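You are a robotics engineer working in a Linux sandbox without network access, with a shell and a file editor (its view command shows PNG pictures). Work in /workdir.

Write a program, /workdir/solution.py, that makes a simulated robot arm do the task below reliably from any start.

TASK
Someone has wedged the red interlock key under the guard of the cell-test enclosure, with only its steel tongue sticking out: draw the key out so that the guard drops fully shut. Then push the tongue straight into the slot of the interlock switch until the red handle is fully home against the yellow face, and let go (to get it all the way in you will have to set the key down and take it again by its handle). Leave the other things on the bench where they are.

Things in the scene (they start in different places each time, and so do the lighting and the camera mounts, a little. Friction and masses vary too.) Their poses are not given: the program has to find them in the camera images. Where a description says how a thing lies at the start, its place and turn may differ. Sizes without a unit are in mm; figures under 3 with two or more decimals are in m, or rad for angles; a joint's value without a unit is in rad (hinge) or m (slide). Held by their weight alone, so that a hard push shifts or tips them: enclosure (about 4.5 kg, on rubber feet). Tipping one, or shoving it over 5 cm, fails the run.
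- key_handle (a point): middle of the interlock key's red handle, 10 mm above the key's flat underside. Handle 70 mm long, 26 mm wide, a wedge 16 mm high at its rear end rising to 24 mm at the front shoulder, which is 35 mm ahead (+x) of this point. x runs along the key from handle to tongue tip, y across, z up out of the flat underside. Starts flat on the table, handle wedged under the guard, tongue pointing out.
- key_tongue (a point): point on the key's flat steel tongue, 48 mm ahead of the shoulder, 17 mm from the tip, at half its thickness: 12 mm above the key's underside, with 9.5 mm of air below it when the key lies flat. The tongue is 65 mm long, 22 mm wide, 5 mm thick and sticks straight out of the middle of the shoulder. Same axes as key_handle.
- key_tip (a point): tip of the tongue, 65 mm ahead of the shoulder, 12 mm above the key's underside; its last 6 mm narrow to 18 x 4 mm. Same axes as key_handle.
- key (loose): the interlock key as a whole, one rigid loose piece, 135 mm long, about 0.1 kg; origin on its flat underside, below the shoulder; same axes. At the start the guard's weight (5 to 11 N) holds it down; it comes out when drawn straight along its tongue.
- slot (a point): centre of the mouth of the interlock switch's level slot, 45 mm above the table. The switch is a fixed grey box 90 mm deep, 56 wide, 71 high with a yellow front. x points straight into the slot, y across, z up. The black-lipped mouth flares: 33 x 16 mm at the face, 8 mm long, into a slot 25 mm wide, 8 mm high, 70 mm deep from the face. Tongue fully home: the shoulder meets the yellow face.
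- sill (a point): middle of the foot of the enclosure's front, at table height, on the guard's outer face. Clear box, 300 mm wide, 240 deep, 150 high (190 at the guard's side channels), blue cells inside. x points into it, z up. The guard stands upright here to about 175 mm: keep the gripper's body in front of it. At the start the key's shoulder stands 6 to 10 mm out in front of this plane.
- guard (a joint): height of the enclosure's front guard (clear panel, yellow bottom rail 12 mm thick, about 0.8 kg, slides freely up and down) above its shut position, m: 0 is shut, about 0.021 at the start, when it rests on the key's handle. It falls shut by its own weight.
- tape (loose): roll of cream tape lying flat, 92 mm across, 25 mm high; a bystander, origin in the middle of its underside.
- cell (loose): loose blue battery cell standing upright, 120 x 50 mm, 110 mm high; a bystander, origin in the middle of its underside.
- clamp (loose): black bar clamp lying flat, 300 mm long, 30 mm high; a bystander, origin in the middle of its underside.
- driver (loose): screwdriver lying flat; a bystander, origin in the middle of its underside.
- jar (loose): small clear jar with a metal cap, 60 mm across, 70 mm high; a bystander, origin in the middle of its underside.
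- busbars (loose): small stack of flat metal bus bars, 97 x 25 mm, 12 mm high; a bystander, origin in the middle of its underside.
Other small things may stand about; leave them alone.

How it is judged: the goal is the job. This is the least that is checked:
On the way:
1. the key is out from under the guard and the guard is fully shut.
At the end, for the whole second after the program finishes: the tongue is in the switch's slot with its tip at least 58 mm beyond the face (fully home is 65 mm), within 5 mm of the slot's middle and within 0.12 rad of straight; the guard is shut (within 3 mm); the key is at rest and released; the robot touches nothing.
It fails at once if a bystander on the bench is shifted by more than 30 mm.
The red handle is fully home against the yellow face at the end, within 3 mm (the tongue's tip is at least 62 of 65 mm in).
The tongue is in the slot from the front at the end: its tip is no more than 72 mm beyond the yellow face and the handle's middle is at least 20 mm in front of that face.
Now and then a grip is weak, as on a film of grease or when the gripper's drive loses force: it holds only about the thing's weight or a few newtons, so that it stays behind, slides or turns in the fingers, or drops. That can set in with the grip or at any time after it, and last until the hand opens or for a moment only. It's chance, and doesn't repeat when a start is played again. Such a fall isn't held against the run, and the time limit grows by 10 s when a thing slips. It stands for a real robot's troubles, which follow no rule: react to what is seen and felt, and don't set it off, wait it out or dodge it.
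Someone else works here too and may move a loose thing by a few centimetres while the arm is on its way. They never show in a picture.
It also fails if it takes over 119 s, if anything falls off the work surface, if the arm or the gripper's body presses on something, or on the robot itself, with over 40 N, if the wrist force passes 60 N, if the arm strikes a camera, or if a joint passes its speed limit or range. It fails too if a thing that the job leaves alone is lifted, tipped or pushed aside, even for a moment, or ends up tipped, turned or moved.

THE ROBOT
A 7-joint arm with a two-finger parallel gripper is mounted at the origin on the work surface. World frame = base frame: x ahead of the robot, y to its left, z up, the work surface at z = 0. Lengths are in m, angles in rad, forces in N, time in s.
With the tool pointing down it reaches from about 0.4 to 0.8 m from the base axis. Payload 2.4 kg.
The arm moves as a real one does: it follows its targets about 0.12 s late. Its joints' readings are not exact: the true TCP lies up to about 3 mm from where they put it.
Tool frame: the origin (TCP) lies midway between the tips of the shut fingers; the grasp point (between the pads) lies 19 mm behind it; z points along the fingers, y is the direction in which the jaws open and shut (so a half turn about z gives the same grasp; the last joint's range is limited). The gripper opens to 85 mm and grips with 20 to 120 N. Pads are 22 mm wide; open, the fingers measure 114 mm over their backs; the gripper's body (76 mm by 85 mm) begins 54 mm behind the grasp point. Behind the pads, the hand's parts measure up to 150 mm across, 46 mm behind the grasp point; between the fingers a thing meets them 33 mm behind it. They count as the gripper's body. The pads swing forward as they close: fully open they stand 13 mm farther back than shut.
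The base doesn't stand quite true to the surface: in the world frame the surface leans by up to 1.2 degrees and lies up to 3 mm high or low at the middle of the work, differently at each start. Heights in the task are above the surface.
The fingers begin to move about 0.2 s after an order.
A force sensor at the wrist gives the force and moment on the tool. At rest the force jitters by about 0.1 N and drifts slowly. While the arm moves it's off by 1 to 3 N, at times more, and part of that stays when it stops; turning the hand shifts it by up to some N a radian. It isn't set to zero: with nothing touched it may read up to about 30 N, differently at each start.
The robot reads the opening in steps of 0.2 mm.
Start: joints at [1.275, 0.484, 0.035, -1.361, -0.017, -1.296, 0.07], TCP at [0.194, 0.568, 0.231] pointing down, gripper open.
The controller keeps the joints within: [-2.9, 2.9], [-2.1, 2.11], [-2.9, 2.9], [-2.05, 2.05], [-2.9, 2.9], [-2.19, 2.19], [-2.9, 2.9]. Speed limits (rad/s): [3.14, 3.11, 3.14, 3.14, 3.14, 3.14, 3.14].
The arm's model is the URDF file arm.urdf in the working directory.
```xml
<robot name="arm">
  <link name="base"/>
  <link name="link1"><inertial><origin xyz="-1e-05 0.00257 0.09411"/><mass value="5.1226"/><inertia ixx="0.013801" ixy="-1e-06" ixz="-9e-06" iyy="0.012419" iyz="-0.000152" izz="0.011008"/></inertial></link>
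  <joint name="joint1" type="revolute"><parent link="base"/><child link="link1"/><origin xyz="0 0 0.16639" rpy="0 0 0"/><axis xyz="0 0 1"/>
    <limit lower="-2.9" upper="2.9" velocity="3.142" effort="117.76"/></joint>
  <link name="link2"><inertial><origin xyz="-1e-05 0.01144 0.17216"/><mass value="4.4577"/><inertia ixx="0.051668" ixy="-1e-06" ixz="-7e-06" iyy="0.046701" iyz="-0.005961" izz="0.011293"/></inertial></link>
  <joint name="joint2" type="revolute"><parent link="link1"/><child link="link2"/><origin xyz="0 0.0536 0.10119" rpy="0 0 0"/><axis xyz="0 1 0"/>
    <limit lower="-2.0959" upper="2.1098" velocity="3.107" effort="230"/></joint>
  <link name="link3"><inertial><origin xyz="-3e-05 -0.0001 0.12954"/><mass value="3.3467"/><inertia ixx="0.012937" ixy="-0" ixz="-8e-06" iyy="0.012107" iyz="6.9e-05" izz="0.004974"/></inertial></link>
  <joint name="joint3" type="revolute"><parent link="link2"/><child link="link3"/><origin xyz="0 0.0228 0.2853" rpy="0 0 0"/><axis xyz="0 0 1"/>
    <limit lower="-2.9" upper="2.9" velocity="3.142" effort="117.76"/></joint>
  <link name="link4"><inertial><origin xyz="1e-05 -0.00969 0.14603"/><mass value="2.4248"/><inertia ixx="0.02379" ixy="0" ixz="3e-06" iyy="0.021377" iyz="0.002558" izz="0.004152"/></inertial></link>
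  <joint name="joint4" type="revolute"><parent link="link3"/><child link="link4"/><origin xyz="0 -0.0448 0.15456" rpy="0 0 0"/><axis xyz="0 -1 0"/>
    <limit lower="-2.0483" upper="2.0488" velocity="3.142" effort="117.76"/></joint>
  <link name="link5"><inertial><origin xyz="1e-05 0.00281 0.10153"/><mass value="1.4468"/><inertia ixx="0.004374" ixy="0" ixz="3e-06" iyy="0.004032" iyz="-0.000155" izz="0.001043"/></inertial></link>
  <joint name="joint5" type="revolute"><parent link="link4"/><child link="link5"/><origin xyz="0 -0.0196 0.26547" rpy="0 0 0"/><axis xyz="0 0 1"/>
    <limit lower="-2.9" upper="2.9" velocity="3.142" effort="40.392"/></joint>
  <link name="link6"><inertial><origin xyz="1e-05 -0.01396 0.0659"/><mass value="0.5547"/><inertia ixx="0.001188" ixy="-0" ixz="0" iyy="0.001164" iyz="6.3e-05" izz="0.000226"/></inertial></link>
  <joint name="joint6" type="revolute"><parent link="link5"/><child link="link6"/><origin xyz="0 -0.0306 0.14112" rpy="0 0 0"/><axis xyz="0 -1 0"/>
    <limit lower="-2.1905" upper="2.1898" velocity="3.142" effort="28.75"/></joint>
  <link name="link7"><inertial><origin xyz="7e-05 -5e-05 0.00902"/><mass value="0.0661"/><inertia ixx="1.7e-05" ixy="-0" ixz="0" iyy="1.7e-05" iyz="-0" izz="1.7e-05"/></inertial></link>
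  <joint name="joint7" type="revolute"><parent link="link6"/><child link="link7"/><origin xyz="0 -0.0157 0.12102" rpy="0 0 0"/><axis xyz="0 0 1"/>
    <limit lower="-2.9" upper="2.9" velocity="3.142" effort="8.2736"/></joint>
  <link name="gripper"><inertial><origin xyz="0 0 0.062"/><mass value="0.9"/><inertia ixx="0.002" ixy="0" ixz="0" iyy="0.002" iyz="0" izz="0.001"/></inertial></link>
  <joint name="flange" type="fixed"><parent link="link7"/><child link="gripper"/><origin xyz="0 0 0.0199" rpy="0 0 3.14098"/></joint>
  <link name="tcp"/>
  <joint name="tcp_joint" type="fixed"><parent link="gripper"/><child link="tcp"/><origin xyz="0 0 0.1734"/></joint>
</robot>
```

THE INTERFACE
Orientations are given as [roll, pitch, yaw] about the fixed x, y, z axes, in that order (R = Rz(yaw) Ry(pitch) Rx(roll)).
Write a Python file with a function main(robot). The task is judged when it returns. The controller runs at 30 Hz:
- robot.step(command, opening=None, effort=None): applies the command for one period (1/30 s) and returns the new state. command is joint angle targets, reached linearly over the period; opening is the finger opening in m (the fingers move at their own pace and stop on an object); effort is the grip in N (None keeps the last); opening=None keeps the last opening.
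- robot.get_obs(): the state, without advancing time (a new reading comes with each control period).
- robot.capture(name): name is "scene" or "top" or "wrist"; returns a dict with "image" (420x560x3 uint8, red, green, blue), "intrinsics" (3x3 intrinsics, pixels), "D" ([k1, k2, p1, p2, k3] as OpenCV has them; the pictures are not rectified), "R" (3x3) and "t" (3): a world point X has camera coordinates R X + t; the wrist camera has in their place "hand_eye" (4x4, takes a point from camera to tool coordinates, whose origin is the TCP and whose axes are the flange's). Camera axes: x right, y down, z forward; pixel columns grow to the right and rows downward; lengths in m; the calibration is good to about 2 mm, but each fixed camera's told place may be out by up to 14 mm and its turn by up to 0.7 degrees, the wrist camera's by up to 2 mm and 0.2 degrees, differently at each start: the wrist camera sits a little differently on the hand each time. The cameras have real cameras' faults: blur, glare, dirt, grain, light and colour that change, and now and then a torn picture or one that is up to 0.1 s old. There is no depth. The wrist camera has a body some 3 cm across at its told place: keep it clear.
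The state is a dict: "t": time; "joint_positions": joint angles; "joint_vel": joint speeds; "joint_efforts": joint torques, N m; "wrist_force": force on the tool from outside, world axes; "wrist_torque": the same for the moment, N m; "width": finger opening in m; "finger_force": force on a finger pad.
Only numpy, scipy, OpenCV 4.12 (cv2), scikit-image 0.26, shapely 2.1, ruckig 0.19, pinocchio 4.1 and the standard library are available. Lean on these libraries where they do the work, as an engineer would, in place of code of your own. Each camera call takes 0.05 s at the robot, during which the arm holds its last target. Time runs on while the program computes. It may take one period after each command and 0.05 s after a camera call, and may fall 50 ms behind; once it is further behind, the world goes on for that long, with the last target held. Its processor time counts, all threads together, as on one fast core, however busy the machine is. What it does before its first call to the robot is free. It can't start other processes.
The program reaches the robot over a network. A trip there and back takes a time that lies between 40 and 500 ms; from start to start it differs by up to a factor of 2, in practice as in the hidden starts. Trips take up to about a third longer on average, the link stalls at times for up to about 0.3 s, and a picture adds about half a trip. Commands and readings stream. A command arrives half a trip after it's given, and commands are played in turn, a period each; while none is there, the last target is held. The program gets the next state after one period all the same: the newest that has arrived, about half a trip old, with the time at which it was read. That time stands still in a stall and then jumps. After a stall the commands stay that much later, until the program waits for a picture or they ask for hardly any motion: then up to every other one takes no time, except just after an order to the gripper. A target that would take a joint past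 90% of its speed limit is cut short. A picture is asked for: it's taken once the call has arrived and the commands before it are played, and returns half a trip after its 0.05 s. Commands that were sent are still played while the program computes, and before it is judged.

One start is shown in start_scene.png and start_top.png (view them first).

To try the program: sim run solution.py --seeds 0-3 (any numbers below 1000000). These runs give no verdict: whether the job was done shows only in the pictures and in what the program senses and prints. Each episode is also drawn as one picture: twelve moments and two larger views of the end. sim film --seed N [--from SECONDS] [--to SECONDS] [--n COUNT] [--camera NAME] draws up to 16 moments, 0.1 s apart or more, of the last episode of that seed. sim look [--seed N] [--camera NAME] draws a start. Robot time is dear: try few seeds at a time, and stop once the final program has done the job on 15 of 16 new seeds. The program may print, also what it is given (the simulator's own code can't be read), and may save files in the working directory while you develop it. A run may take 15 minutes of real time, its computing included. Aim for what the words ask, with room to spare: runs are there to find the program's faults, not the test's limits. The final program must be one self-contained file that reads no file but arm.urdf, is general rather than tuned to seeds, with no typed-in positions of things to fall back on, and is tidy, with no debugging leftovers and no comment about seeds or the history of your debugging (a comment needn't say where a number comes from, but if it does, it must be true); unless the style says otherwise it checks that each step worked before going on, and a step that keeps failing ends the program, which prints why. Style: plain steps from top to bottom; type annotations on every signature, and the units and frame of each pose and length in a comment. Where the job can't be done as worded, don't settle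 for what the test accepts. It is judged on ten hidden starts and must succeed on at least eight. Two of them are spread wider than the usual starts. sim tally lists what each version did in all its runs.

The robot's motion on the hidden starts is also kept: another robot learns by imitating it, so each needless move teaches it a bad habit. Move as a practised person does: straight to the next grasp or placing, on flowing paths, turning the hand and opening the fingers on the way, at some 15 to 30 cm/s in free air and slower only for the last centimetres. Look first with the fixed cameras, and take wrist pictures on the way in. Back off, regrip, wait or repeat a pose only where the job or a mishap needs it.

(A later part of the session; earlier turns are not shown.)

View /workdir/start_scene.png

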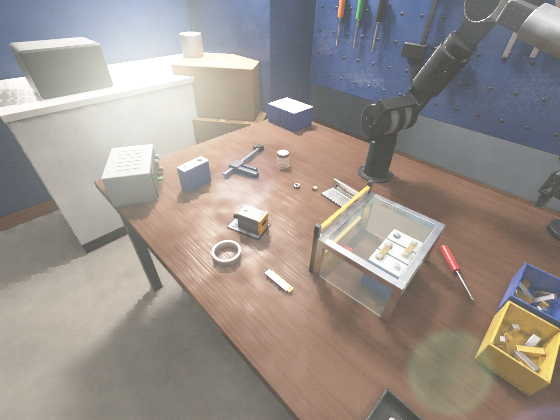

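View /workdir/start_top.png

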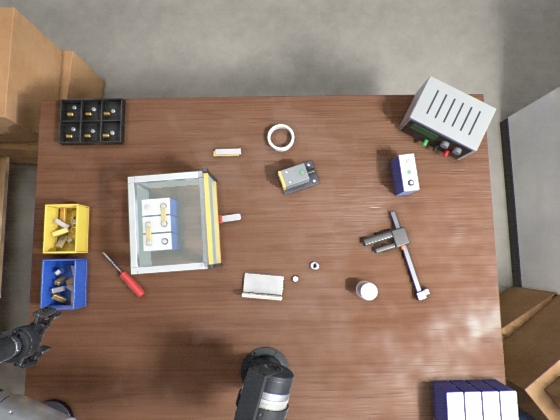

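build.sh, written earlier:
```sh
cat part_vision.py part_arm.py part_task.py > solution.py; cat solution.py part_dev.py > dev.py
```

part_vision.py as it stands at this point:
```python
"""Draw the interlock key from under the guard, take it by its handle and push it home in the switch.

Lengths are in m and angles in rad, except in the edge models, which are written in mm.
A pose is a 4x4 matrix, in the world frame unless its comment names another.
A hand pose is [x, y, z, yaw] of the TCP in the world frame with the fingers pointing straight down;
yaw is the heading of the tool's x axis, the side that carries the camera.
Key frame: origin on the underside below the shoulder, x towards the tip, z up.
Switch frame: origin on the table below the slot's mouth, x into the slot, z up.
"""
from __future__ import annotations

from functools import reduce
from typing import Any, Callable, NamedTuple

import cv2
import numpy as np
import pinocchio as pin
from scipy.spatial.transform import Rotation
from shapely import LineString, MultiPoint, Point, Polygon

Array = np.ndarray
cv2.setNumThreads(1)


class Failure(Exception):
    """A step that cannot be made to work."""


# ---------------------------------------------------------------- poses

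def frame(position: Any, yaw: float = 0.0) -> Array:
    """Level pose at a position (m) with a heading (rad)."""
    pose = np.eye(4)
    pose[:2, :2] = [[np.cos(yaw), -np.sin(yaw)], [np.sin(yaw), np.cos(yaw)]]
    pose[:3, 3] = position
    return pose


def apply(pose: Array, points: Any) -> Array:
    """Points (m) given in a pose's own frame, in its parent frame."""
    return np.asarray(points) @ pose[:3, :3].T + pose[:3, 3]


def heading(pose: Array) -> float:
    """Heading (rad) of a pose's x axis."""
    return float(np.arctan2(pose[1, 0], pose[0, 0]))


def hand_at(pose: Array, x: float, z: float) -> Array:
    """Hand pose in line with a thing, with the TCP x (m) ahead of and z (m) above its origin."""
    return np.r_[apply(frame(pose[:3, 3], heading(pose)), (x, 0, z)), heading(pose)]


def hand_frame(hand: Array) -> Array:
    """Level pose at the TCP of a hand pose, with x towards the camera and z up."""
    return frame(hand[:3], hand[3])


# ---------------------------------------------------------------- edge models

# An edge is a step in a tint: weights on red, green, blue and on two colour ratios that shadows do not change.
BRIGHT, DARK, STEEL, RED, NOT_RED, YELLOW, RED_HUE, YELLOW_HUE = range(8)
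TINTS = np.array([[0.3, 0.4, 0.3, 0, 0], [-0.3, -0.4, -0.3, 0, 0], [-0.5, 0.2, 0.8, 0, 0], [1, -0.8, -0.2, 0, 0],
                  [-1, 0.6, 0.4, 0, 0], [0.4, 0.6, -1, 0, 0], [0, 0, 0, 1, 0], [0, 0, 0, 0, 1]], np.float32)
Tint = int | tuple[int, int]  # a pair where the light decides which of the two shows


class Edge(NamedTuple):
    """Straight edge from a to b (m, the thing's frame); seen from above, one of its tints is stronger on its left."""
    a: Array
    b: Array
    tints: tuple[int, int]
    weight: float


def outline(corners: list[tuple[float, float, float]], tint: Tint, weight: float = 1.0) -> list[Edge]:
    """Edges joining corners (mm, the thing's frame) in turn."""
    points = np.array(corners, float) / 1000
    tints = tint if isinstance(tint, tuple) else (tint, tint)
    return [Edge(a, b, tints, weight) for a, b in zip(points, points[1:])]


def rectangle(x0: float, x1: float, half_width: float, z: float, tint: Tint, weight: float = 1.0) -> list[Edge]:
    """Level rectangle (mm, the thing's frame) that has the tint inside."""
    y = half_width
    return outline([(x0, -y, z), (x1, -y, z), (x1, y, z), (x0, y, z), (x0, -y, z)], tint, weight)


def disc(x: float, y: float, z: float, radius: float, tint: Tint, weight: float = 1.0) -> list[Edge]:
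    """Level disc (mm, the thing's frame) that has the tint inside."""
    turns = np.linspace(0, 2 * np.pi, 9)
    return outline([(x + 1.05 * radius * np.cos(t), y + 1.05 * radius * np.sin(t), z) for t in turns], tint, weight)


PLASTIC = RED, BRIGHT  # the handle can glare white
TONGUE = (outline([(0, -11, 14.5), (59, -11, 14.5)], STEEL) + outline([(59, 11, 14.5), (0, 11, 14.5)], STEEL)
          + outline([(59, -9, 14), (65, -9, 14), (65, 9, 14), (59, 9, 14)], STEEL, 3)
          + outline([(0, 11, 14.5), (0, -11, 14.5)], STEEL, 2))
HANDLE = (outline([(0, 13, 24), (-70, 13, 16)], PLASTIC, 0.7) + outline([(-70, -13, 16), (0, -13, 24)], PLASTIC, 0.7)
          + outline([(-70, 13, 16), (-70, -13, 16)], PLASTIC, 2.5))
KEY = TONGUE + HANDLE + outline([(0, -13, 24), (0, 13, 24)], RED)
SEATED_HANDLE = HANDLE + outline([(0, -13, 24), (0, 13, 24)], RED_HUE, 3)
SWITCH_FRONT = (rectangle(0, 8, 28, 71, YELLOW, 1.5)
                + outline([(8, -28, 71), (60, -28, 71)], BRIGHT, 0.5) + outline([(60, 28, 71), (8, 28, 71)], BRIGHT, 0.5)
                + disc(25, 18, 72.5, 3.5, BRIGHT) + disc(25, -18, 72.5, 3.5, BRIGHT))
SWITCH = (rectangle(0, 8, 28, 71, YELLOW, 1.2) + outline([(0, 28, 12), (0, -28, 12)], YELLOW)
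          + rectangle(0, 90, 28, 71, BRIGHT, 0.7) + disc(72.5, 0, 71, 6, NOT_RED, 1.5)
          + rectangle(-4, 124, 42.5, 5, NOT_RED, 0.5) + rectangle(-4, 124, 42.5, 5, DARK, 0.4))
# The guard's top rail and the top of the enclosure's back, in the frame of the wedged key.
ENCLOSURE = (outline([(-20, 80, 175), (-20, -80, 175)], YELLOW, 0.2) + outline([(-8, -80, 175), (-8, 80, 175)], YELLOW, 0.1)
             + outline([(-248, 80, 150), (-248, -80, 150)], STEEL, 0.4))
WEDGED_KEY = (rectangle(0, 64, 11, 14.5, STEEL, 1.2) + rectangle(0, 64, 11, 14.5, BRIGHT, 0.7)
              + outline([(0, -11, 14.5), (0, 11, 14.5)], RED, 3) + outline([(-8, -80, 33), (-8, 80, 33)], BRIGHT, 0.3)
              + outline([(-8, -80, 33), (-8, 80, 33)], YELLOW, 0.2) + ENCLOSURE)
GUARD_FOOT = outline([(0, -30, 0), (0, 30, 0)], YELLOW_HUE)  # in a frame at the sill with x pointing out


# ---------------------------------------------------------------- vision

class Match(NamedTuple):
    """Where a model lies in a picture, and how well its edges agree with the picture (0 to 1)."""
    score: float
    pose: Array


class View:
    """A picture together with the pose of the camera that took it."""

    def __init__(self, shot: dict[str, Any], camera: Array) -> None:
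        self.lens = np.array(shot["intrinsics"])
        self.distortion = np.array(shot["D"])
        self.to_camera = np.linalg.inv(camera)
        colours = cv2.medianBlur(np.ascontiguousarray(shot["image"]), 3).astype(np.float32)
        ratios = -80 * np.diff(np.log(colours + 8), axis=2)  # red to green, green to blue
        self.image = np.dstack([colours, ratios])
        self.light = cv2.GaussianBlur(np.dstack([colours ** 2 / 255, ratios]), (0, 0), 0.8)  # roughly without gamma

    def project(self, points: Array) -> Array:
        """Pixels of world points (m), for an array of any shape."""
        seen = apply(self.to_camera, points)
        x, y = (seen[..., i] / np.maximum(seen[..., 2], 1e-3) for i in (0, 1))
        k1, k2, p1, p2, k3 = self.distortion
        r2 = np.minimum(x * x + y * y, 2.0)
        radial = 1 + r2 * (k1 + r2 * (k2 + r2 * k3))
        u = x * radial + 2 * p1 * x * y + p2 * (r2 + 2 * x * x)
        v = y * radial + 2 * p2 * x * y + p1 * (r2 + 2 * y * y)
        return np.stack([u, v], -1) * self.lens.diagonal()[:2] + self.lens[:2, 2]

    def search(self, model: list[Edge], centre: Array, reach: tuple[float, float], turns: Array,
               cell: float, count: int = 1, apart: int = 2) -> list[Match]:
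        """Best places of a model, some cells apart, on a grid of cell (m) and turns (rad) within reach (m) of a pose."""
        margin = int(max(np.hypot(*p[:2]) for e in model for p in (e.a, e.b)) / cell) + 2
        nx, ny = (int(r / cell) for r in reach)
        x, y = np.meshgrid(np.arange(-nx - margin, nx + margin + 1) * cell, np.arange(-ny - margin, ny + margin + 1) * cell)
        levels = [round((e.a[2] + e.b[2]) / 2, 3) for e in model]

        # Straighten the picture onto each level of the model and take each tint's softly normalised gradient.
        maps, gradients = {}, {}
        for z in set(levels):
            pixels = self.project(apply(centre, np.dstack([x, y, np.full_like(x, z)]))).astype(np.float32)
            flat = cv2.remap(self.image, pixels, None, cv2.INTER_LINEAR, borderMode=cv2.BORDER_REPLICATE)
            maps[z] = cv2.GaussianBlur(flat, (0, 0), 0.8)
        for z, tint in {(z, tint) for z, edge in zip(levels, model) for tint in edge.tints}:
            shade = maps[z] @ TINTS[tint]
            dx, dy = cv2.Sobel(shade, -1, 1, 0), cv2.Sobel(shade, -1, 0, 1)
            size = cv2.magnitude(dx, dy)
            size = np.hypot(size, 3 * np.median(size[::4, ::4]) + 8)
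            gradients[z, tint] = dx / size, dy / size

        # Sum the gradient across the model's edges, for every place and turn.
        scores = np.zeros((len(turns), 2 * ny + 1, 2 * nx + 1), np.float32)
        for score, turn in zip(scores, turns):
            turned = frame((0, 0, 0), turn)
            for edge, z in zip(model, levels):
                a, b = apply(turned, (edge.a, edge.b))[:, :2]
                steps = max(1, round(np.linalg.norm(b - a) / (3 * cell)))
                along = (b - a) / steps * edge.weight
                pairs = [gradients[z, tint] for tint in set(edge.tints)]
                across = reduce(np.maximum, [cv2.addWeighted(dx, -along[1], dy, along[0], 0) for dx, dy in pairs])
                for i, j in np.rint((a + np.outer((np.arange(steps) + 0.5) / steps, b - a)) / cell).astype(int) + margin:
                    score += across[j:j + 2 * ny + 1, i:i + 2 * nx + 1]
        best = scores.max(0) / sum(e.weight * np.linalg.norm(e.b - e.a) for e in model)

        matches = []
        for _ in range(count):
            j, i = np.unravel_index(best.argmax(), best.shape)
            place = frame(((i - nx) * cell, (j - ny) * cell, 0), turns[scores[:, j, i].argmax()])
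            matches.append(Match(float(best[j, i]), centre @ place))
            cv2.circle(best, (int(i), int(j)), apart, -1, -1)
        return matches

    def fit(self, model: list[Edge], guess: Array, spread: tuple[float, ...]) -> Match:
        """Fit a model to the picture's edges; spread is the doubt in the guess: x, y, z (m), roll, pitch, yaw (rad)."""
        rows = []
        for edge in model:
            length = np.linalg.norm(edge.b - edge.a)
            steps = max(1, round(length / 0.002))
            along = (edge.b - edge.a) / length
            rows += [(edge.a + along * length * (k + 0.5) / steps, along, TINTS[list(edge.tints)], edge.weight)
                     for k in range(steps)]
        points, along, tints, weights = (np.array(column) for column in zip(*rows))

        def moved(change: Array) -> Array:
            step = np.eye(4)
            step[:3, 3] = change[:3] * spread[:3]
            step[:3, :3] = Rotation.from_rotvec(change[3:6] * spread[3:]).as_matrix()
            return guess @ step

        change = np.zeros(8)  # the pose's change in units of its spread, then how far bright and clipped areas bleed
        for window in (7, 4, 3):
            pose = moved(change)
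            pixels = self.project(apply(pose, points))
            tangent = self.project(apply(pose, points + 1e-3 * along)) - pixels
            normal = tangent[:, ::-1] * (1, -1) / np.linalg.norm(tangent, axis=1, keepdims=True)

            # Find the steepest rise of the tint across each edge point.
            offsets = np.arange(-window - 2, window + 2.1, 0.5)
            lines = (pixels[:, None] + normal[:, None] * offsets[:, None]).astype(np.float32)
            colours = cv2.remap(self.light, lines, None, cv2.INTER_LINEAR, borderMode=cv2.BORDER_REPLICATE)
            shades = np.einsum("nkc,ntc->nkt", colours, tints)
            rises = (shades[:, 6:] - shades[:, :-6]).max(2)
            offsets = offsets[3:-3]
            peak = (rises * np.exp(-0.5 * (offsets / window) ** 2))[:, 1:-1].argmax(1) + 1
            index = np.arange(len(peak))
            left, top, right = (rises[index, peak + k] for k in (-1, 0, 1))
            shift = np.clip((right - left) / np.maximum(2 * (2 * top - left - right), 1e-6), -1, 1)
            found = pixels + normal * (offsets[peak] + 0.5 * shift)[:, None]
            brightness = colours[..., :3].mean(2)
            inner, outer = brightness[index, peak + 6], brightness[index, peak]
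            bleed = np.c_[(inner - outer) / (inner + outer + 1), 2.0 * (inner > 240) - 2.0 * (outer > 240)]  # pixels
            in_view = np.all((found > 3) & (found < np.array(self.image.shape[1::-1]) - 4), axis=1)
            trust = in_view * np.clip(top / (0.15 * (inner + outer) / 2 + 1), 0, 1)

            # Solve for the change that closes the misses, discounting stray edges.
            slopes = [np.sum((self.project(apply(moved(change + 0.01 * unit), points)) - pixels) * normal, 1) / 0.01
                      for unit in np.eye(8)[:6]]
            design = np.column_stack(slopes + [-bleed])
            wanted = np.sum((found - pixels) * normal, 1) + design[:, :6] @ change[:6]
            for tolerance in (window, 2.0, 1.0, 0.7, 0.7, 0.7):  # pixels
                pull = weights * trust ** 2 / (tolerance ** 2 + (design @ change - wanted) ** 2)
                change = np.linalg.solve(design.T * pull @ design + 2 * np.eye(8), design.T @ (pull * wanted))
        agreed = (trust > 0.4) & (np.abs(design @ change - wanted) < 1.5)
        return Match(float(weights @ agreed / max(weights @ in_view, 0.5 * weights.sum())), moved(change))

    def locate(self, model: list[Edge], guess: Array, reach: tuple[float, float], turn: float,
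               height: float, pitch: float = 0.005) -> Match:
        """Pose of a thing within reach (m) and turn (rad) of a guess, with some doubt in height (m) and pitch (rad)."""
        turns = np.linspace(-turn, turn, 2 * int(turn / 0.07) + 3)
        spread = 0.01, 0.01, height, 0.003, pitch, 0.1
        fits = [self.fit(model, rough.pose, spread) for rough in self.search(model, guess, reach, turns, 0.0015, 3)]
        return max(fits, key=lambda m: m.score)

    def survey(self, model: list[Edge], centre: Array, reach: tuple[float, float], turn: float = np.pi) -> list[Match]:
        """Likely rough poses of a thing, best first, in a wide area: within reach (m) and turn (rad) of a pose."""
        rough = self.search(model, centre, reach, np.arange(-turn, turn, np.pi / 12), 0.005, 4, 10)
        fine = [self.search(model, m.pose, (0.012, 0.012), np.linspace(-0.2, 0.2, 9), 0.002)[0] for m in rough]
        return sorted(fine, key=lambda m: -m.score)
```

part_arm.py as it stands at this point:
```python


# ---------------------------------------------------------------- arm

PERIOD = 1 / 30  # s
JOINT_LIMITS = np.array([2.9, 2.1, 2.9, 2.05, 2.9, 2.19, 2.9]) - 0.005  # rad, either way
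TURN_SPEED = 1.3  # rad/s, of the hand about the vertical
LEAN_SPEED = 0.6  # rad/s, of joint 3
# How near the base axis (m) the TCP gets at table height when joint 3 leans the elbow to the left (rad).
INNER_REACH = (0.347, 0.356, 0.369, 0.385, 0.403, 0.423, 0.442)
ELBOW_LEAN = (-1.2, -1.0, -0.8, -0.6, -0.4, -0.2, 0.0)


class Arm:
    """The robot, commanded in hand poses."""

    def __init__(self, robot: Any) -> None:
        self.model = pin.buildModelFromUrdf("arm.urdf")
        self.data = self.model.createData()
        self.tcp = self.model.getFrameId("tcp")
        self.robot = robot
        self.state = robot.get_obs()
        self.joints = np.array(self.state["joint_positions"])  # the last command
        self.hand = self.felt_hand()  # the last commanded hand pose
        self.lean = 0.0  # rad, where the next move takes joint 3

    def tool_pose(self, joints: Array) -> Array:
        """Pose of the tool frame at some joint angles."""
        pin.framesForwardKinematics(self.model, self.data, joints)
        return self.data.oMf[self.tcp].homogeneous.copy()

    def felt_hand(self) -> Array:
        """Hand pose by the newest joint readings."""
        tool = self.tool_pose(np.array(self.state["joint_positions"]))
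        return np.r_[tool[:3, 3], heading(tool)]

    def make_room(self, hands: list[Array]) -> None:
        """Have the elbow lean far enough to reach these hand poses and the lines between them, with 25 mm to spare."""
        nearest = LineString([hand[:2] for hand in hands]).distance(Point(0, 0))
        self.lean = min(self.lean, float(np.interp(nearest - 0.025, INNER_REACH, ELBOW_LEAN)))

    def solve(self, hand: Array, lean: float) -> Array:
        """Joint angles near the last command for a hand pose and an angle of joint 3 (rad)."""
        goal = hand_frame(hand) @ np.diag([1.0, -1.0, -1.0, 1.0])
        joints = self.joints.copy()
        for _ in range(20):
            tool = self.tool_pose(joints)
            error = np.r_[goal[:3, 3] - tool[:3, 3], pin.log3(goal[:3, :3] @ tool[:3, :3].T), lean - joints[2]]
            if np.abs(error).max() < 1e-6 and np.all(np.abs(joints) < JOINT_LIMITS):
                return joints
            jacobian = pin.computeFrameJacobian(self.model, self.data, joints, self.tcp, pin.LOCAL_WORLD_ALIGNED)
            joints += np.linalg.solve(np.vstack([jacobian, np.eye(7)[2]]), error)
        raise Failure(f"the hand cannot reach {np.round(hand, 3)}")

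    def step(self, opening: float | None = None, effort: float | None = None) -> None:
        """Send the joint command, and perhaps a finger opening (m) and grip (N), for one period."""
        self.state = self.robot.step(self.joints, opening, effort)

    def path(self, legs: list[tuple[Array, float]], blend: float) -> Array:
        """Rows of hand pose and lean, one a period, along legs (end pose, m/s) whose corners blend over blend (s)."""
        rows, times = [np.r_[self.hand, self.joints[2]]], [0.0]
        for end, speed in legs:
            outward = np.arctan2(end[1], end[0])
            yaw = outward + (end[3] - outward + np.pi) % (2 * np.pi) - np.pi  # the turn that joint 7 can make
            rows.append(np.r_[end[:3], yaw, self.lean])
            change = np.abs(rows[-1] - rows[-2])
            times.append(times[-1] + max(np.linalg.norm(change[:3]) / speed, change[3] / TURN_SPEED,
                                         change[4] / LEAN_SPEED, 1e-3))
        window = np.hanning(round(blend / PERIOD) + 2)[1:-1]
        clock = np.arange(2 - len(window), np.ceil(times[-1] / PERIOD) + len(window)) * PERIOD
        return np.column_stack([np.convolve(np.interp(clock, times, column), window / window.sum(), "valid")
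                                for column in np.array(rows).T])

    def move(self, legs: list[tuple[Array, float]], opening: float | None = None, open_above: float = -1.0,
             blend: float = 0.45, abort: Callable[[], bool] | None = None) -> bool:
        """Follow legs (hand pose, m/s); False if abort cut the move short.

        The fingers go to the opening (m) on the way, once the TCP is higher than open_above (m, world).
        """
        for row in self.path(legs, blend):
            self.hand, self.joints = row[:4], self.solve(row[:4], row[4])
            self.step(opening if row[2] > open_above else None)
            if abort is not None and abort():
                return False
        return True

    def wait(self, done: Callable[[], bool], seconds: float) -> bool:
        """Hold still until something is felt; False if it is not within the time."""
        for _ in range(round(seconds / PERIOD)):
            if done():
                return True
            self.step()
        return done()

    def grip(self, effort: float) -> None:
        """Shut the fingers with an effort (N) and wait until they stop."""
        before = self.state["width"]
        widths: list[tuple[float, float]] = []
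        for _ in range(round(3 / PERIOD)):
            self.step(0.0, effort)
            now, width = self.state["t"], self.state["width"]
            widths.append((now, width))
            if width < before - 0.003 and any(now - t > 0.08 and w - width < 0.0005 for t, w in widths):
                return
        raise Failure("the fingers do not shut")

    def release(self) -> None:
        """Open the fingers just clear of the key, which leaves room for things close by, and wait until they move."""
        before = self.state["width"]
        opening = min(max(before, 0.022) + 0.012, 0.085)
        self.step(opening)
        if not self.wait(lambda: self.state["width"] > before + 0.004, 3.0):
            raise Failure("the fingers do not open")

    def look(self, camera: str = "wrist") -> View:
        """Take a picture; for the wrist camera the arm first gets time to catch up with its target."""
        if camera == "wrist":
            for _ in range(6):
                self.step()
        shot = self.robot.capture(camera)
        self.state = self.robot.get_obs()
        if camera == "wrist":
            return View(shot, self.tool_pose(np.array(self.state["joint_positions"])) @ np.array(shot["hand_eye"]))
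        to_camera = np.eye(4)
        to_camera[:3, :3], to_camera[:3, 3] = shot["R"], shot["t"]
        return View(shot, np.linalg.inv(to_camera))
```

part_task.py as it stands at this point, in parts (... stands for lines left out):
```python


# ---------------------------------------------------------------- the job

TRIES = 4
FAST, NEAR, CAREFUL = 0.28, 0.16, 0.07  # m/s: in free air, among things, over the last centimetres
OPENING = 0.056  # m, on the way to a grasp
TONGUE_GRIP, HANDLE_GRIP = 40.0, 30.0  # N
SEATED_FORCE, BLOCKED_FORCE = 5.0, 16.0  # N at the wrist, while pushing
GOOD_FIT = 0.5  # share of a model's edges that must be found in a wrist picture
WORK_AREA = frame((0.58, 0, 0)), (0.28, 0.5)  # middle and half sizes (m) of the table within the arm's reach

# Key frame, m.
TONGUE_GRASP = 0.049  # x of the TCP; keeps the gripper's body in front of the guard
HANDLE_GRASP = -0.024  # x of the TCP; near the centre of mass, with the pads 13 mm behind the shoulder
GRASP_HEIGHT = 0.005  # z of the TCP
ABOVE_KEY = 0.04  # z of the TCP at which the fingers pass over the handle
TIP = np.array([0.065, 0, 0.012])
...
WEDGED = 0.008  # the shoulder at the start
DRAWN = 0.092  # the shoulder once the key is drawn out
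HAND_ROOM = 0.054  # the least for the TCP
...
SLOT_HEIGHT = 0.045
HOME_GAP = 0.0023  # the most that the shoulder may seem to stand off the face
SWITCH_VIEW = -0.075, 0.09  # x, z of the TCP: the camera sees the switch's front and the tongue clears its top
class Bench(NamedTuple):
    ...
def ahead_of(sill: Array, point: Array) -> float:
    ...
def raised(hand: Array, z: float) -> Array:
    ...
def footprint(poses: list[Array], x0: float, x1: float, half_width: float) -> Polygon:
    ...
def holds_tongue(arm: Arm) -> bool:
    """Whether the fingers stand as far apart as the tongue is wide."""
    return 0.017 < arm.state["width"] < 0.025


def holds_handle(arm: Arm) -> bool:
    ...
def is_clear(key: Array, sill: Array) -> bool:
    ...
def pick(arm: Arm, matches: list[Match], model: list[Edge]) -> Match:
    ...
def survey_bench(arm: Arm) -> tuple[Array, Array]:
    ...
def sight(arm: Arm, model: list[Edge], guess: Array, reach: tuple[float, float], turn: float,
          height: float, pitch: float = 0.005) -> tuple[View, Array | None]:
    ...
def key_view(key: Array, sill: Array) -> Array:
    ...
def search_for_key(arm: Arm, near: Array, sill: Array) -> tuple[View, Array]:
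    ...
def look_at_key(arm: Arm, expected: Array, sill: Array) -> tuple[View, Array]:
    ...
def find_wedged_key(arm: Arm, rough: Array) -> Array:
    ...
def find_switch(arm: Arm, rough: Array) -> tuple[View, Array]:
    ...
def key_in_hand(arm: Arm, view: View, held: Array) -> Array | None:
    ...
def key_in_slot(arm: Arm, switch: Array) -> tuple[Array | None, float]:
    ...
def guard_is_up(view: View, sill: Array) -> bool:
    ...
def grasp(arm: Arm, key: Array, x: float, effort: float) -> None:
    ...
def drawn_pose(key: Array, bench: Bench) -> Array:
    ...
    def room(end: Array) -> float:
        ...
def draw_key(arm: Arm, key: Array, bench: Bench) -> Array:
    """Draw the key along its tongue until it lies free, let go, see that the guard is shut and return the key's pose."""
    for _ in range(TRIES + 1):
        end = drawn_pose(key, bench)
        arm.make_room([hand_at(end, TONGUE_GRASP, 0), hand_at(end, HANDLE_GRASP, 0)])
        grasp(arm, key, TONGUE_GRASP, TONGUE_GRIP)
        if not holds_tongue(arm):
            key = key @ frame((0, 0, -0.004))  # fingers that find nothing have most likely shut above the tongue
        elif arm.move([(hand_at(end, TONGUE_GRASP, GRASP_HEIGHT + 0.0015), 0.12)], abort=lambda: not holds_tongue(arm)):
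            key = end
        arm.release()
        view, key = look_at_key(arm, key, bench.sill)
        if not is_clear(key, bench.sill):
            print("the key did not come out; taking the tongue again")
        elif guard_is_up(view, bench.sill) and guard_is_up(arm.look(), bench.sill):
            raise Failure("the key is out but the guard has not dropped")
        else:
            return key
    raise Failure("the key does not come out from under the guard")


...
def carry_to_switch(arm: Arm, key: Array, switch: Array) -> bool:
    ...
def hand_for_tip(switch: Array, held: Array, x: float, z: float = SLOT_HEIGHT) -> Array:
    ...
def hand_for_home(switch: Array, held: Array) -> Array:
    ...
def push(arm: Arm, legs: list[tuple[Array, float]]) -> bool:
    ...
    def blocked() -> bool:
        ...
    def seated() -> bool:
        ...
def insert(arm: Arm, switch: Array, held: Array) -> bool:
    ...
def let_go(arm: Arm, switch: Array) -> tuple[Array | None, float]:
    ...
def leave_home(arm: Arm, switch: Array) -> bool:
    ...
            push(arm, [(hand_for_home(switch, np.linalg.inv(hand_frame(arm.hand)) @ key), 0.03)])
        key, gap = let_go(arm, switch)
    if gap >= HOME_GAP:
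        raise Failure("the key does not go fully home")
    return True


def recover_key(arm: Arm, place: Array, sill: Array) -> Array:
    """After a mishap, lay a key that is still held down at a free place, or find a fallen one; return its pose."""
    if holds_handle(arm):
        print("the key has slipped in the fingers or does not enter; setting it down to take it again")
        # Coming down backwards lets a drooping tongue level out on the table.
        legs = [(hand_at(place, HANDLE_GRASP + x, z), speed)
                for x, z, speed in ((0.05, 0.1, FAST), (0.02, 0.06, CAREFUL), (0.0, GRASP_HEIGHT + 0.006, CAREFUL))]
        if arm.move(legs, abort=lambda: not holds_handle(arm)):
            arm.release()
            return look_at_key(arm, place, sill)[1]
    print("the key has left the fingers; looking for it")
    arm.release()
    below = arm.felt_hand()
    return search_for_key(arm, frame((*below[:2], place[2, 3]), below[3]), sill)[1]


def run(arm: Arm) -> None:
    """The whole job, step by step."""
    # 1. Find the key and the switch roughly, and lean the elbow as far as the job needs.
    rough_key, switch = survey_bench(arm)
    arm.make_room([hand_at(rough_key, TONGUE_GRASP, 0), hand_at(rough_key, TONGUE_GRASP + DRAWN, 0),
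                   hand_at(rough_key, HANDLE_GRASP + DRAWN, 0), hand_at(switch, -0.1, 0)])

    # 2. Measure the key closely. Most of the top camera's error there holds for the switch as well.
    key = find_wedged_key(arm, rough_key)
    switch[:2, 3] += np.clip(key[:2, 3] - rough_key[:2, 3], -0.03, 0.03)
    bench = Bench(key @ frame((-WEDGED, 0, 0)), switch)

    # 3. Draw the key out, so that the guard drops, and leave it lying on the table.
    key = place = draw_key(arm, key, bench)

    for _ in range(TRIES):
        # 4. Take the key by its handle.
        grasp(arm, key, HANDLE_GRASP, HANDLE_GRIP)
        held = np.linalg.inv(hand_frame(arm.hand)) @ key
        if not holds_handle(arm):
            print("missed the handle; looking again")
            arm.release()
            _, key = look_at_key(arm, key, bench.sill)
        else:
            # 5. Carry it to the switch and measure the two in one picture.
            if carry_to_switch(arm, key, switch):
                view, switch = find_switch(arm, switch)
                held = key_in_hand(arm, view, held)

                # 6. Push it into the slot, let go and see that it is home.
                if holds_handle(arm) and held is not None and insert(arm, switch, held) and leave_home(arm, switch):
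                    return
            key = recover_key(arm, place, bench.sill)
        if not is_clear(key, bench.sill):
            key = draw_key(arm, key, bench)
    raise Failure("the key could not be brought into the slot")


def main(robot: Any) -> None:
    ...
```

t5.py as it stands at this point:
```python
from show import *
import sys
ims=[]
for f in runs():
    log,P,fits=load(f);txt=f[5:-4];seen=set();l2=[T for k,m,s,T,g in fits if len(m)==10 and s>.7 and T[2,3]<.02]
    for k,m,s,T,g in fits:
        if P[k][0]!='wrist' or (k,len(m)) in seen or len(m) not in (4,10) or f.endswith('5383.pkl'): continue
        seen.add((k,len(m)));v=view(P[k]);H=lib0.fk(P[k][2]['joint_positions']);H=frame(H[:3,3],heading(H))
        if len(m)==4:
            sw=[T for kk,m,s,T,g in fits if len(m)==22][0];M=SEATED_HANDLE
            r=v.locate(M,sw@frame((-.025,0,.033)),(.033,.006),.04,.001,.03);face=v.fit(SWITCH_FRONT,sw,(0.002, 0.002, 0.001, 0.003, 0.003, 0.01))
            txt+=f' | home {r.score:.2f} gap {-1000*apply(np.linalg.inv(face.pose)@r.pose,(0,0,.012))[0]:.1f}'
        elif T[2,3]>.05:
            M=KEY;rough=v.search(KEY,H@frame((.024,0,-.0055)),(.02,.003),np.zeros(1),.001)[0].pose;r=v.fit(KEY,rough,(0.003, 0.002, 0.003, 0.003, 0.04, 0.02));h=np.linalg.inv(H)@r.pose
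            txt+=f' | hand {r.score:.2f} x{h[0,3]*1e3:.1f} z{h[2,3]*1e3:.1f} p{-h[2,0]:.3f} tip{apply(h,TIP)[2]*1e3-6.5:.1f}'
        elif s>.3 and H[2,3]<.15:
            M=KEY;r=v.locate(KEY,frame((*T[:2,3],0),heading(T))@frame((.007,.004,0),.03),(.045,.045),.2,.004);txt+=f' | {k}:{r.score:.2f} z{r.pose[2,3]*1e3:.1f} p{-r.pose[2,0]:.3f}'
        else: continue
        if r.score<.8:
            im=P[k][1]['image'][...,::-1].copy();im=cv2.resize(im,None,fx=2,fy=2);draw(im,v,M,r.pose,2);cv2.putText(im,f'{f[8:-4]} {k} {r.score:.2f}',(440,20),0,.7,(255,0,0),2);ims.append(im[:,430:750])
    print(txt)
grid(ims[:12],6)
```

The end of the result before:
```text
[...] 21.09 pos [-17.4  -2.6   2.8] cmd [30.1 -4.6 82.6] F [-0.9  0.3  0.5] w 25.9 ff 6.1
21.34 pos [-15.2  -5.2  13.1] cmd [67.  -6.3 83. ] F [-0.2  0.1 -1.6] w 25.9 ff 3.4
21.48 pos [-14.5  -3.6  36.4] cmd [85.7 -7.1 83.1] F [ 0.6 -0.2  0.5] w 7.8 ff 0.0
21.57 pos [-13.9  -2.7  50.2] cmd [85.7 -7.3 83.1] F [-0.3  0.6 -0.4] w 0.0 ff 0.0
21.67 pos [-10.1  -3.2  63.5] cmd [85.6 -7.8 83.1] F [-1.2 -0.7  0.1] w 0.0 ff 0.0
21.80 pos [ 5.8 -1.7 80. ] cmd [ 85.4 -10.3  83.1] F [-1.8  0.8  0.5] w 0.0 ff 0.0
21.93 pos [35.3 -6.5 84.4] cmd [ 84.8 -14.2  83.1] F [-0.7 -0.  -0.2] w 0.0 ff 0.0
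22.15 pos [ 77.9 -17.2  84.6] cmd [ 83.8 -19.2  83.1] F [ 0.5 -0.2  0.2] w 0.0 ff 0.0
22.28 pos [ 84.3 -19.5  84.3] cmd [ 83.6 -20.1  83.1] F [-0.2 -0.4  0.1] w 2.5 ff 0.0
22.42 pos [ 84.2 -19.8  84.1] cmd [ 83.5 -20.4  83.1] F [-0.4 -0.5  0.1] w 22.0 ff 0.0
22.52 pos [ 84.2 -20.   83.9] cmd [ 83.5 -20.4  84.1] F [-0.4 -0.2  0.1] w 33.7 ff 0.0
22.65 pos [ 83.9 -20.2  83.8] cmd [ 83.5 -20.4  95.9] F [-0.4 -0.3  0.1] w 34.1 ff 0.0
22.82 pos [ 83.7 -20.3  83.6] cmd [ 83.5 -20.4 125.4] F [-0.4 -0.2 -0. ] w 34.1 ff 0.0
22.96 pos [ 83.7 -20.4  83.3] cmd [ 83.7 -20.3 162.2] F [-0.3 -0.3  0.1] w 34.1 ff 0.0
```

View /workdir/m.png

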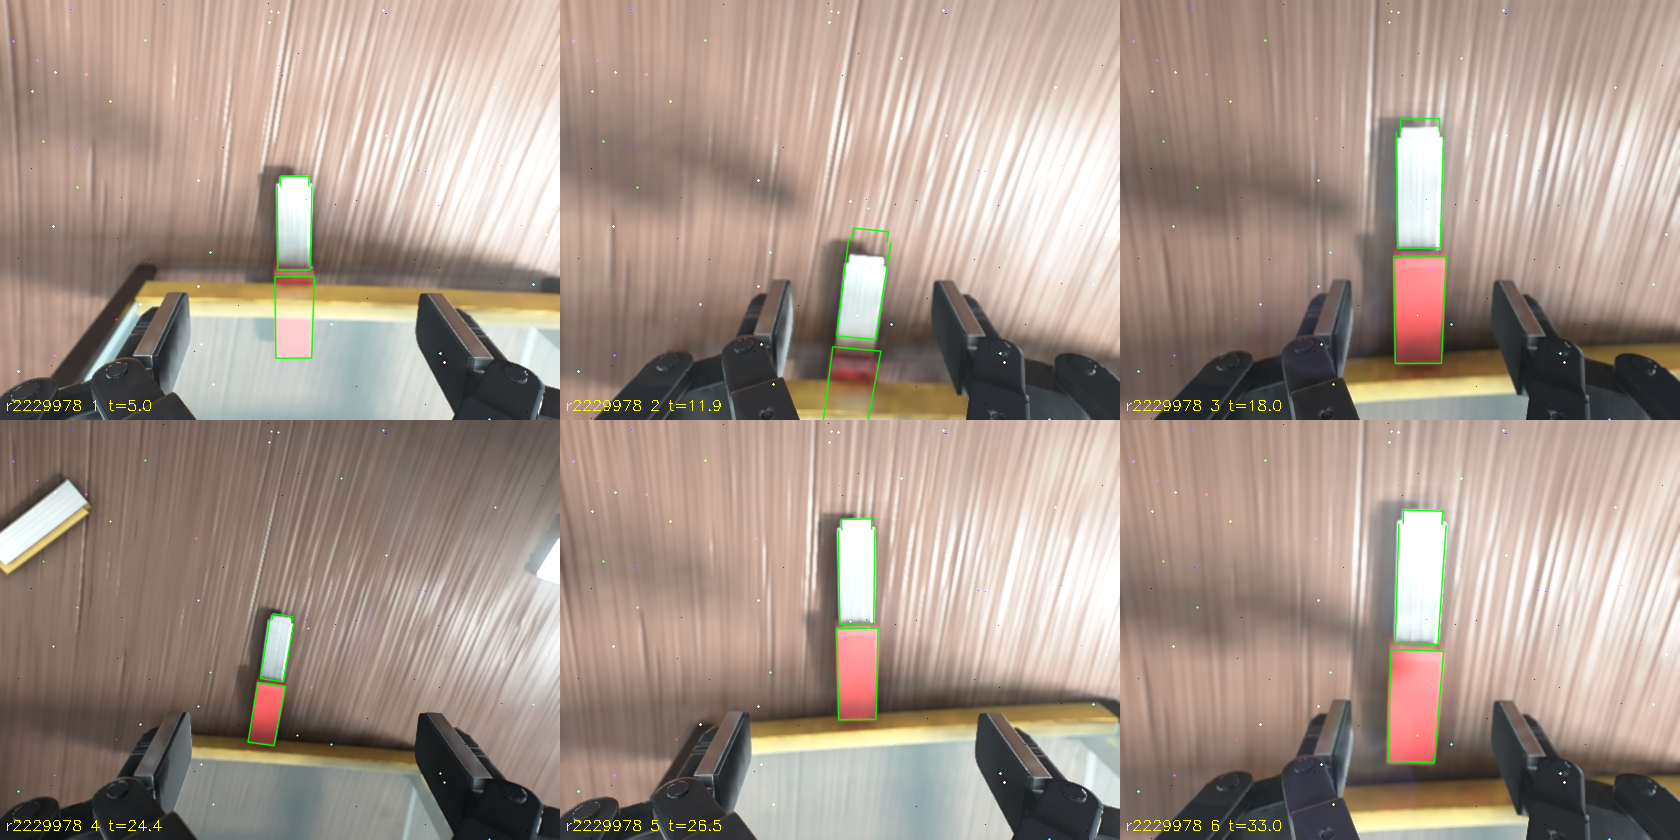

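```bash
cd /workdir; python - <<'E'
s=open('part_vision.py').read()
s=s.replace('''        fits = [self.fit(model, rough.pose, spread) for rough in self.search(model, guess, reach, turns, 0.0015, 3)]
''','''        rough = self.search(model, guess, reach, turns, 0.0015, 2)
        for z in (-1.5 * height, 1.5 * height):  # a wrong height misplaces the model's ends, so try others nearby
            rough += self.search(model, rough[0].pose @ frame((0, 0, z)), (0.02, 0.006), np.array([-0.04, 0, 0.04]), 0.0015)
        fits = [self.fit(model, match.pose, spread) for match in rough]
''')
open('part_vision.py','w').write(s)
s=open('part_arm.py').read()
a=s.index('    def release(');b=s.index('    def look(')
s=s[:a]+'''    def release(self) -> float:
        """Open the fingers just clear of the key and wait until they move; return the width (m) they started from."""
        narrowest = self.state["width"]
        opening = min(max(narrowest, 0.022) + 0.012, 0.085)
        for _ in range(round(3 / PERIOD)):
            self.step(opening)
            narrowest = min(narrowest, self.state["width"])
            if self.state["width"] > narrowest + 0.004:
                return narrowest
        raise Failure("the fingers do not open")

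'''+s[b:]
open('part_arm.py','w').write(s)
s=open('part_task.py').read()
s=s.replace('''        if not holds_tongue(arm):
            key = key @ frame((0, 0, -0.004))  # fingers that find nothing have most likely shut above the tongue
        elif arm.move([(hand_at(end, TONGUE_GRASP, GRASP_HEIGHT + 0.0015), 0.12)], abort=lambda: not holds_tongue(arm)):
            key = end
        arm.release()
''','''        if holds_tongue(arm):
            arm.move([(hand_at(end, TONGUE_GRASP, GRASP_HEIGHT + 0.0015), 0.12)], abort=lambda: not holds_tongue(arm))
        else:
            key = end = key @ frame((0, 0, -0.004))  # fingers that find nothing have most likely shut above the tongue
        if arm.release() > EMPTY_WIDTH:
            key = end
''').replace("return 0.017 < arm.state","return EMPTY_WIDTH < arm.state").replace("TONGUE_GRIP, HANDLE_GRIP =","EMPTY_WIDTH = 0.016  # m; fingers closer than this hold no part of the key\nTONGUE_GRIP, HANDLE_GRIP =")
a=s.index('def recover_key');b=s.index('def run(')
s=s[:a]+'''def recover_key(arm: Arm, place: Array, sill: Array) -> Array:
    """After a mishap, lay a key that is still held back at the place it came from, or find a fallen one; return its pose."""
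    if EMPTY_WIDTH < arm.state["width"] < 0.03 and arm.wait(lambda: not holds_key(arm), 0.0) is False:
        pass


'''*0+'''def recover_key(arm: Arm, place: Array, sill: Array) -> Array:
    """After a mishap, lay a key that is still held back at the place it came from, or find a fallen one; return its pose."""
    if holds_handle(arm):
        print("the key has slipped in the fingers or does not enter; setting it down to take it again")
        # Coming down backwards lets a drooping tongue level out on the table.
        legs = [(hand_at(place, HANDLE_GRASP + x, z), speed)
                for x, z, speed in ((0.05, 0.1, FAST), (0.02, 0.06, CAREFUL), (0.0, GRASP_HEIGHT + 0.006, CAREFUL))]
        if arm.move(legs, abort=lambda: not holds_handle(arm)):
            arm.release()
            return look_at_key(arm, place, sill)[1]
    print("the key has left the fingers; looking for it")
    lost = arm.felt_hand()
    if np.linalg.norm(lost[:2] - place[:2, 3]) < 0.06:
        return look_at_key(arm, place, sill)[1]
    return search_for_key(arm, frame((*lost[:2], place[2, 3]), lost[3]), sill)[1]


'''+s[b:]
s=s.replace("key = place = draw_key(arm, key, bench)","key = draw_key(arm, key, bench)").replace("key = recover_key(arm, place, bench.sill)","key = recover_key(arm, key, bench.sill)")
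open('part_task.py','w').write(s)
E
sh build.sh; sed -i 's/if len(m)==22\]\[0\];M=SEATED/if len(m)==22][0];M=SEATED/' t5.py; python t5.py | cut -c1-230
cat > part_inj.py <<'E'

_step=Rec.step; _st={'n':0,'done':False,'cap':0}
def step(s,q,opening=None,effort=None):
    o=s.log[-1][3] if s.log else None
    if o is not None and not _st['done'] and .0235<o['width']<.028 and o['finger_force']>20 and s.log[-1][1] is None:
        _st['n']+=1
    if not _st['done'] and _st['n']>=AT:
        _st['done']=True;_st['left']=DUR;print('  INJECT',o['t'])
    if _st.get('left',-1)>0: opening=OPEN;_st['left']-=1
    elif _st.get('left',-1)==0: opening=0.0;_st['left']=-1
    return _step(s,q,opening,effort)
Rec.step=step
E
(cat dev.py; echo "AT,DUR,OPEN=26,6,.03"; cat part_inj.py) > inj1.py; (cat dev.py; echo "AT,DUR,OPEN=62,2,.0275"; cat part_inj.py) > inj2.py
sim run inj1.py --seeds 104,105 | grep -v drawn;  sim run inj2.py --seeds 106,107| grep -v drawn
```

```text
r2215383
r2219152
r2219564 | 1:0.89 z2.3 p0.006 | 2:0.97 z0.9 p0.010 | hand 0.84 x24.3 z-4.9 p0.013 tip-0.3 | home 0.96 gap 0.2
r2220096 | 1:0.85 z3.1 p0.006 | 2:1.00 z1.0 p0.015 | hand 0.95 x23.6 z-7.7 p0.028 tip-4.0 | home 1.00 gap 1.0 | home 1.00 gap 1.0 | home 1.00 gap 0.9 | home 1.00 gap 1.0
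r2222316 | 1:0.92 z6.2 p0.008 | 2:0.98 z4.0 p0.012 | hand 0.99 x23.9 z-6.0 p0.031 tip-2.5 | home 1.00 gap 0.8
r2222356 | 1:0.87 z-4.9 p0.003 | 2:0.94 z-5.4 p0.008 | hand 1.00 x24.3 z-6.9 p0.020 tip-2.7 | home 1.00 gap 0.7
r2222890 | 1:0.85 z8.1 p0.007 | 2:0.91 z3.9 p0.010 | hand 0.94 x22.9 z-9.4 p0.034 tip-6.1 | home 0.95 gap 1.6
r2223431 | 2:0.83 z-0.9 p0.001 | 3:0.62 z-1.8 p-0.001 | 4:0.50 z-2.4 p-0.001 | 6:0.83 z-1.1 p0.001 | 7:0.93 z-2.1 p0.006 | hand 0.96 x23.9 z-6.3 p0.016 tip-1.8 | home 0.98 gap 0.7 | home 1.00 gap 0.8
r2223495 | 1:0.80 z-8.2 p-0.003 | 2:0.81 z-7.9 p0.001 | 3:0.82 z-6.8 p-0.001 | 4:0.91 z-5.8 p0.001 | hand 0.87 x23.4 z-8.9 p0.015 tip-4.4 | home 0.98 gap 0.2 | home 0.98 gap 0.2
r2223566 | 1:0.84 z3.3 p0.006 | 2:0.89 z1.4 p0.000 | 3:0.86 z1.9 p0.003 | 4:0.97 z-0.9 p0.013 | hand 0.95 x24.7 z-6.7 p0.030 tip-3.2 | home 1.00 gap 1.1
r2227638 | 1:0.85 z-2.3 p0.001 | 2:0.93 z-3.4 p0.003 | hand 1.00 x23.6 z-6.4 p0.013 tip-1.7 | home 1.00 gap 0.4
r2227645 | 1:0.74 z-6.8 p-0.004 | 2:0.88 z-6.0 p0.005 | hand 0.88 x24.1 z-5.6 p0.015 tip-1.1 | home 0.99 gap 0.5
r2228041 | 1:0.85 z3.3 p0.005 | 2:0.95 z-0.8 p0.011 | 4:0.91 z-0.7 p0.006 | hand 0.93 x25.5 z-7.0 p0.033 tip-3.7 | home 1.00 gap 1.1
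r2228048 | 1:0.89 z-1.2 p0.007 | 2:0.87 z-2.3 p0.002 | 4:0.88 z-4.1 p0.005 | hand 0.93 x24.7 z-3.8 p0.007 tip1.2 | home 1.00 gap 1.2
r2228471 | 1:0.85 z-0.4 p0.006 | 2:1.00 z-3.7 p0.017 | hand 0.93 x24.3 z-5.8 p0.026 tip-1.9 | home 0.85 gap 0.6
r2229978 | 1:0.78 z-0.9 p-0.001 | 2:0.71 z-3.9 p-0.003 | 3:0.87 z-3.6 p0.007 | 5:0.85 z-4.3 p0.004 | 6:0.83 z-4.5 p0.006 | hand 0.97 x23.9 z-4.5 p0.015 tip-0.0 | home 0.98 gap 0.4
seed 104: ran (35.76 s, 0.89 s of it while the program computed)
  peaks (forces smoothed over 0.04 s; joint_speed as a share of its limit): {'wrist_N': 13.21, 'joint_speed': 0.52}
  printed:
      survey 0.93 0.62 [516.1 156.    0. ] [-1.733  0.     0.   ]
      survey 0.73 0.37 [ 596.7 -251.     0. ] [-0.479  0.     0.   ]
      [5.0] pic1 n=10 0.87 [534.7 150.6   3.9] [-1.757  0.002 -0.   ]
      [11.1] pic2 n=10 0.95 [518.9  69.3   0.8] [-1.752  0.012 -0.   ]
      guard 0.91 -0.12
      INJECT 14.0667
    the key has left the fingers; looking for it
      survey 0.96 0.60 [510.  -88.6   0.8] [-1.152  0.     0.   ]
      [18.7] pic4 n=10 0.95 [509.8 -90.9  -1.3] [-1.129  0.007 -0.   ]
    the key has left the fingers; looking for it
      [23.6] pic5 n=10 0.97 [508.6 -91.1  -1.8] [-1.133  0.021 -0.001]
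      [28.1] pic6 n=22 0.67 [ 612.1 -263.6   -4.6] [-0.481  0.    -0.   ]
      [28.1] pic6 n=10 0.97 [ 569.9 -231.9   84.5] [-0.486  0.03  -0.002]
      held [23.6 -0.  -6. ] [-0.008  0.03  -0.002]
      [34.2] pic7 n=4 1.00 [ 611.3 -263.9   27.5] [-0.481 -0.053 -0.   ]
      gap 0.0008680406757379906
    done: the key is home in the switch and the guard is shut
      saved data/r2232074.pkl
seed 105: ran (33.99 s, 0.76 s of it while the program computed)
  peaks (forces smoothed over 0.04 s; joint_speed as a share of its limit): {'wrist_N': 16.99, 'joint_speed': 0.39}
  printed:
      survey 0.82 0.63 [580. 131.   0.] [-1.571  0.     0.   ]
      survey 0.68 0.38 [ 621.2 -158.8    0. ] [-1.153  0.     0.   ]
      [5.1] pic1 n=10 0.78 [562.1 112.8   4.6] [-1.579  0.006 -0.   ]
      [12.1] pic2 n=10 0.87 [558.5  30.2   0.1] [-1.59   0.013 -0.   ]
      guard 0.90 -0.01
      INJECT 15.1167
      [17.0] pic3 n=22 0.97 [ 605.1 -183.6    1. ] [-1.095  0.     0.   ]
      [17.0] pic3 n=10 0.35 [ 603.8 -166.2   90.6] [-1.115  0.006 -0.   ]
      held [66.   4.3  0.5] [ 0.037  0.006 -0.   ]
    the key has left the fingers; looking for it
      survey 0.90 0.61 [576.9 -89.4   0.1] [-1.052  0.     0.   ]
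      [20.9] pic5 n=10 0.88 [575.5 -90.3   3. ] [-1.046  0.006 -0.   ]
      [25.7] pic6 n=22 0.70 [ 605.2 -183.8    1.1] [-1.096  0.001  0.   ]
      [25.8] pic6 n=10 0.95 [ 579.  -137.7   80.7] [-1.095  0.097 -0.001]
      held [ 22.2  -1.9 -10. ] [ 0.001  0.097 -0.001]
      [32.2] pic7 n=4 1.00 [ 605.  -183.7   34.1] [-1.096 -0.049  0.001]
      gap 0.0007510658013691878
    done: the key is home in the switch and the guard is shut
      saved data/r2231809.pkl
2 run
seed 106: ran (32.53 s, 0.73 s of it while the program computed)
  peaks (forces smoothed over 0.04 s; joint_speed as a share of its limit): {'wrist_N': 11.76, 'joint_speed': 0.54}
  printed:
      survey 0.84 0.63 [600. 135.   0.] [-1.571  0.     0.   ]
      survey 0.79 0.34 [ 458.4 -140.8    0. ] [-0.217  0.     0.   ]
      [5.3] pic1 n=10 0.88 [605.4 141.4   7.3] [-1.662  0.006 -0.   ]
      [11.6] pic2 n=10 0.94 [596.8  59.8   2.1] [-1.655  0.015  0.   ]
      guard 0.97 0.21
      INJECT 15.8083
      [16.8] pic3 n=22 0.68 [ 460.7 -135.8   -2. ] [-0.245 -0.     0.   ]
      [16.8] pic3 n=10 0.98 [ 413.9 -123.8   83.9] [-0.22   0.028  0.001]
      held [23.7 -0.3 -6.4] [-0.002  0.028  0.001]
    the key has left the fingers; looking for it
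      survey 0.96 0.66 [ 396.8 -118.2    2.1] [-0.056  0.     0.   ]
      [20.5] pic5 n=10 0.99 [ 394.4 -118.3   -3.9] [-0.073  0.005 -0.   ]
      [24.8] pic6 n=22 0.68 [ 461.9 -135.9   -1.6] [-0.251 -0.001  0.   ]
      [24.9] pic6 n=10 1.00 [ 409.7 -123.8   83.5] [-0.249  0.006  0.001]
      held [23.  -0.4 -4.5] [-0.003  0.006  0.001]
      [31.0] pic7 n=4 1.00 [ 461.4 -136.2   31. ] [-0.25  -0.071  0.001]
      gap 0.0006531835123178165
    done: the key is home in the switch and the guard is shut
      saved data/r2233173.pkl
seed 107: ran (35.54 s, 0.68 s of it while the program computed)
  peaks (forces smoothed over 0.04 s; joint_speed as a share of its limit): {'wrist_N': 11.0, 'joint_speed': 0.22}
  printed:
      survey 0.84 0.66 [616. 123.   0.] [-1.471  0.     0.   ]
      survey 0.58 0.37 [ 648.6 -227.4    0. ] [-1.315  0.     0.   ]
      [5.4] pic1 n=10 0.91 [618.9 139.3  -4.1] [-1.374  0.002  0.   ]
      [12.3] pic2 n=10 0.97 [633.3  56.6  -4.5] [-1.377  0.001 -0.   ]
      guard 0.84 0.34
      [17.3] pic3 n=22 0.79 [ 651.7 -219.7   -3.7] [-1.268  0.    -0.   ]
      [17.4] pic3 n=10 0.99 [ 637.3 -161.6   83.7] [-1.313  0.019 -0.001]
      held [23.3 -1.  -6.5] [ 0.002  0.019 -0.001]
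      INJECT 17.6583
    the key has left the fingers; looking for it
      survey 0.96 0.62 [ 651.  -138.4   -4.5] [-1.159  0.     0.   ]
      [22.8] pic5 n=10 0.87 [ 649.7 -140.1   -3.8] [-1.143 -0.    -0.   ]
      [27.3] pic6 n=22 0.62 [ 651.5 -219.9   -2.9] [-1.272  0.    -0.   ]
      [27.4] pic6 n=10 0.99 [ 635.3 -171.6   80.3] [-1.267  0.015 -0.001]
      held [23.7 -1.  -5.8] [ 0.002  0.015 -0.001]
      [33.9] pic7 n=4 1.00 [ 651.1 -220.1   29.1] [-1.269 -0.073 -0.   ]
      gap 0.0006460093251967595
    done: the key is home in the switch and the guard is shut
      saved data/r2233216.pkl
2 run
```

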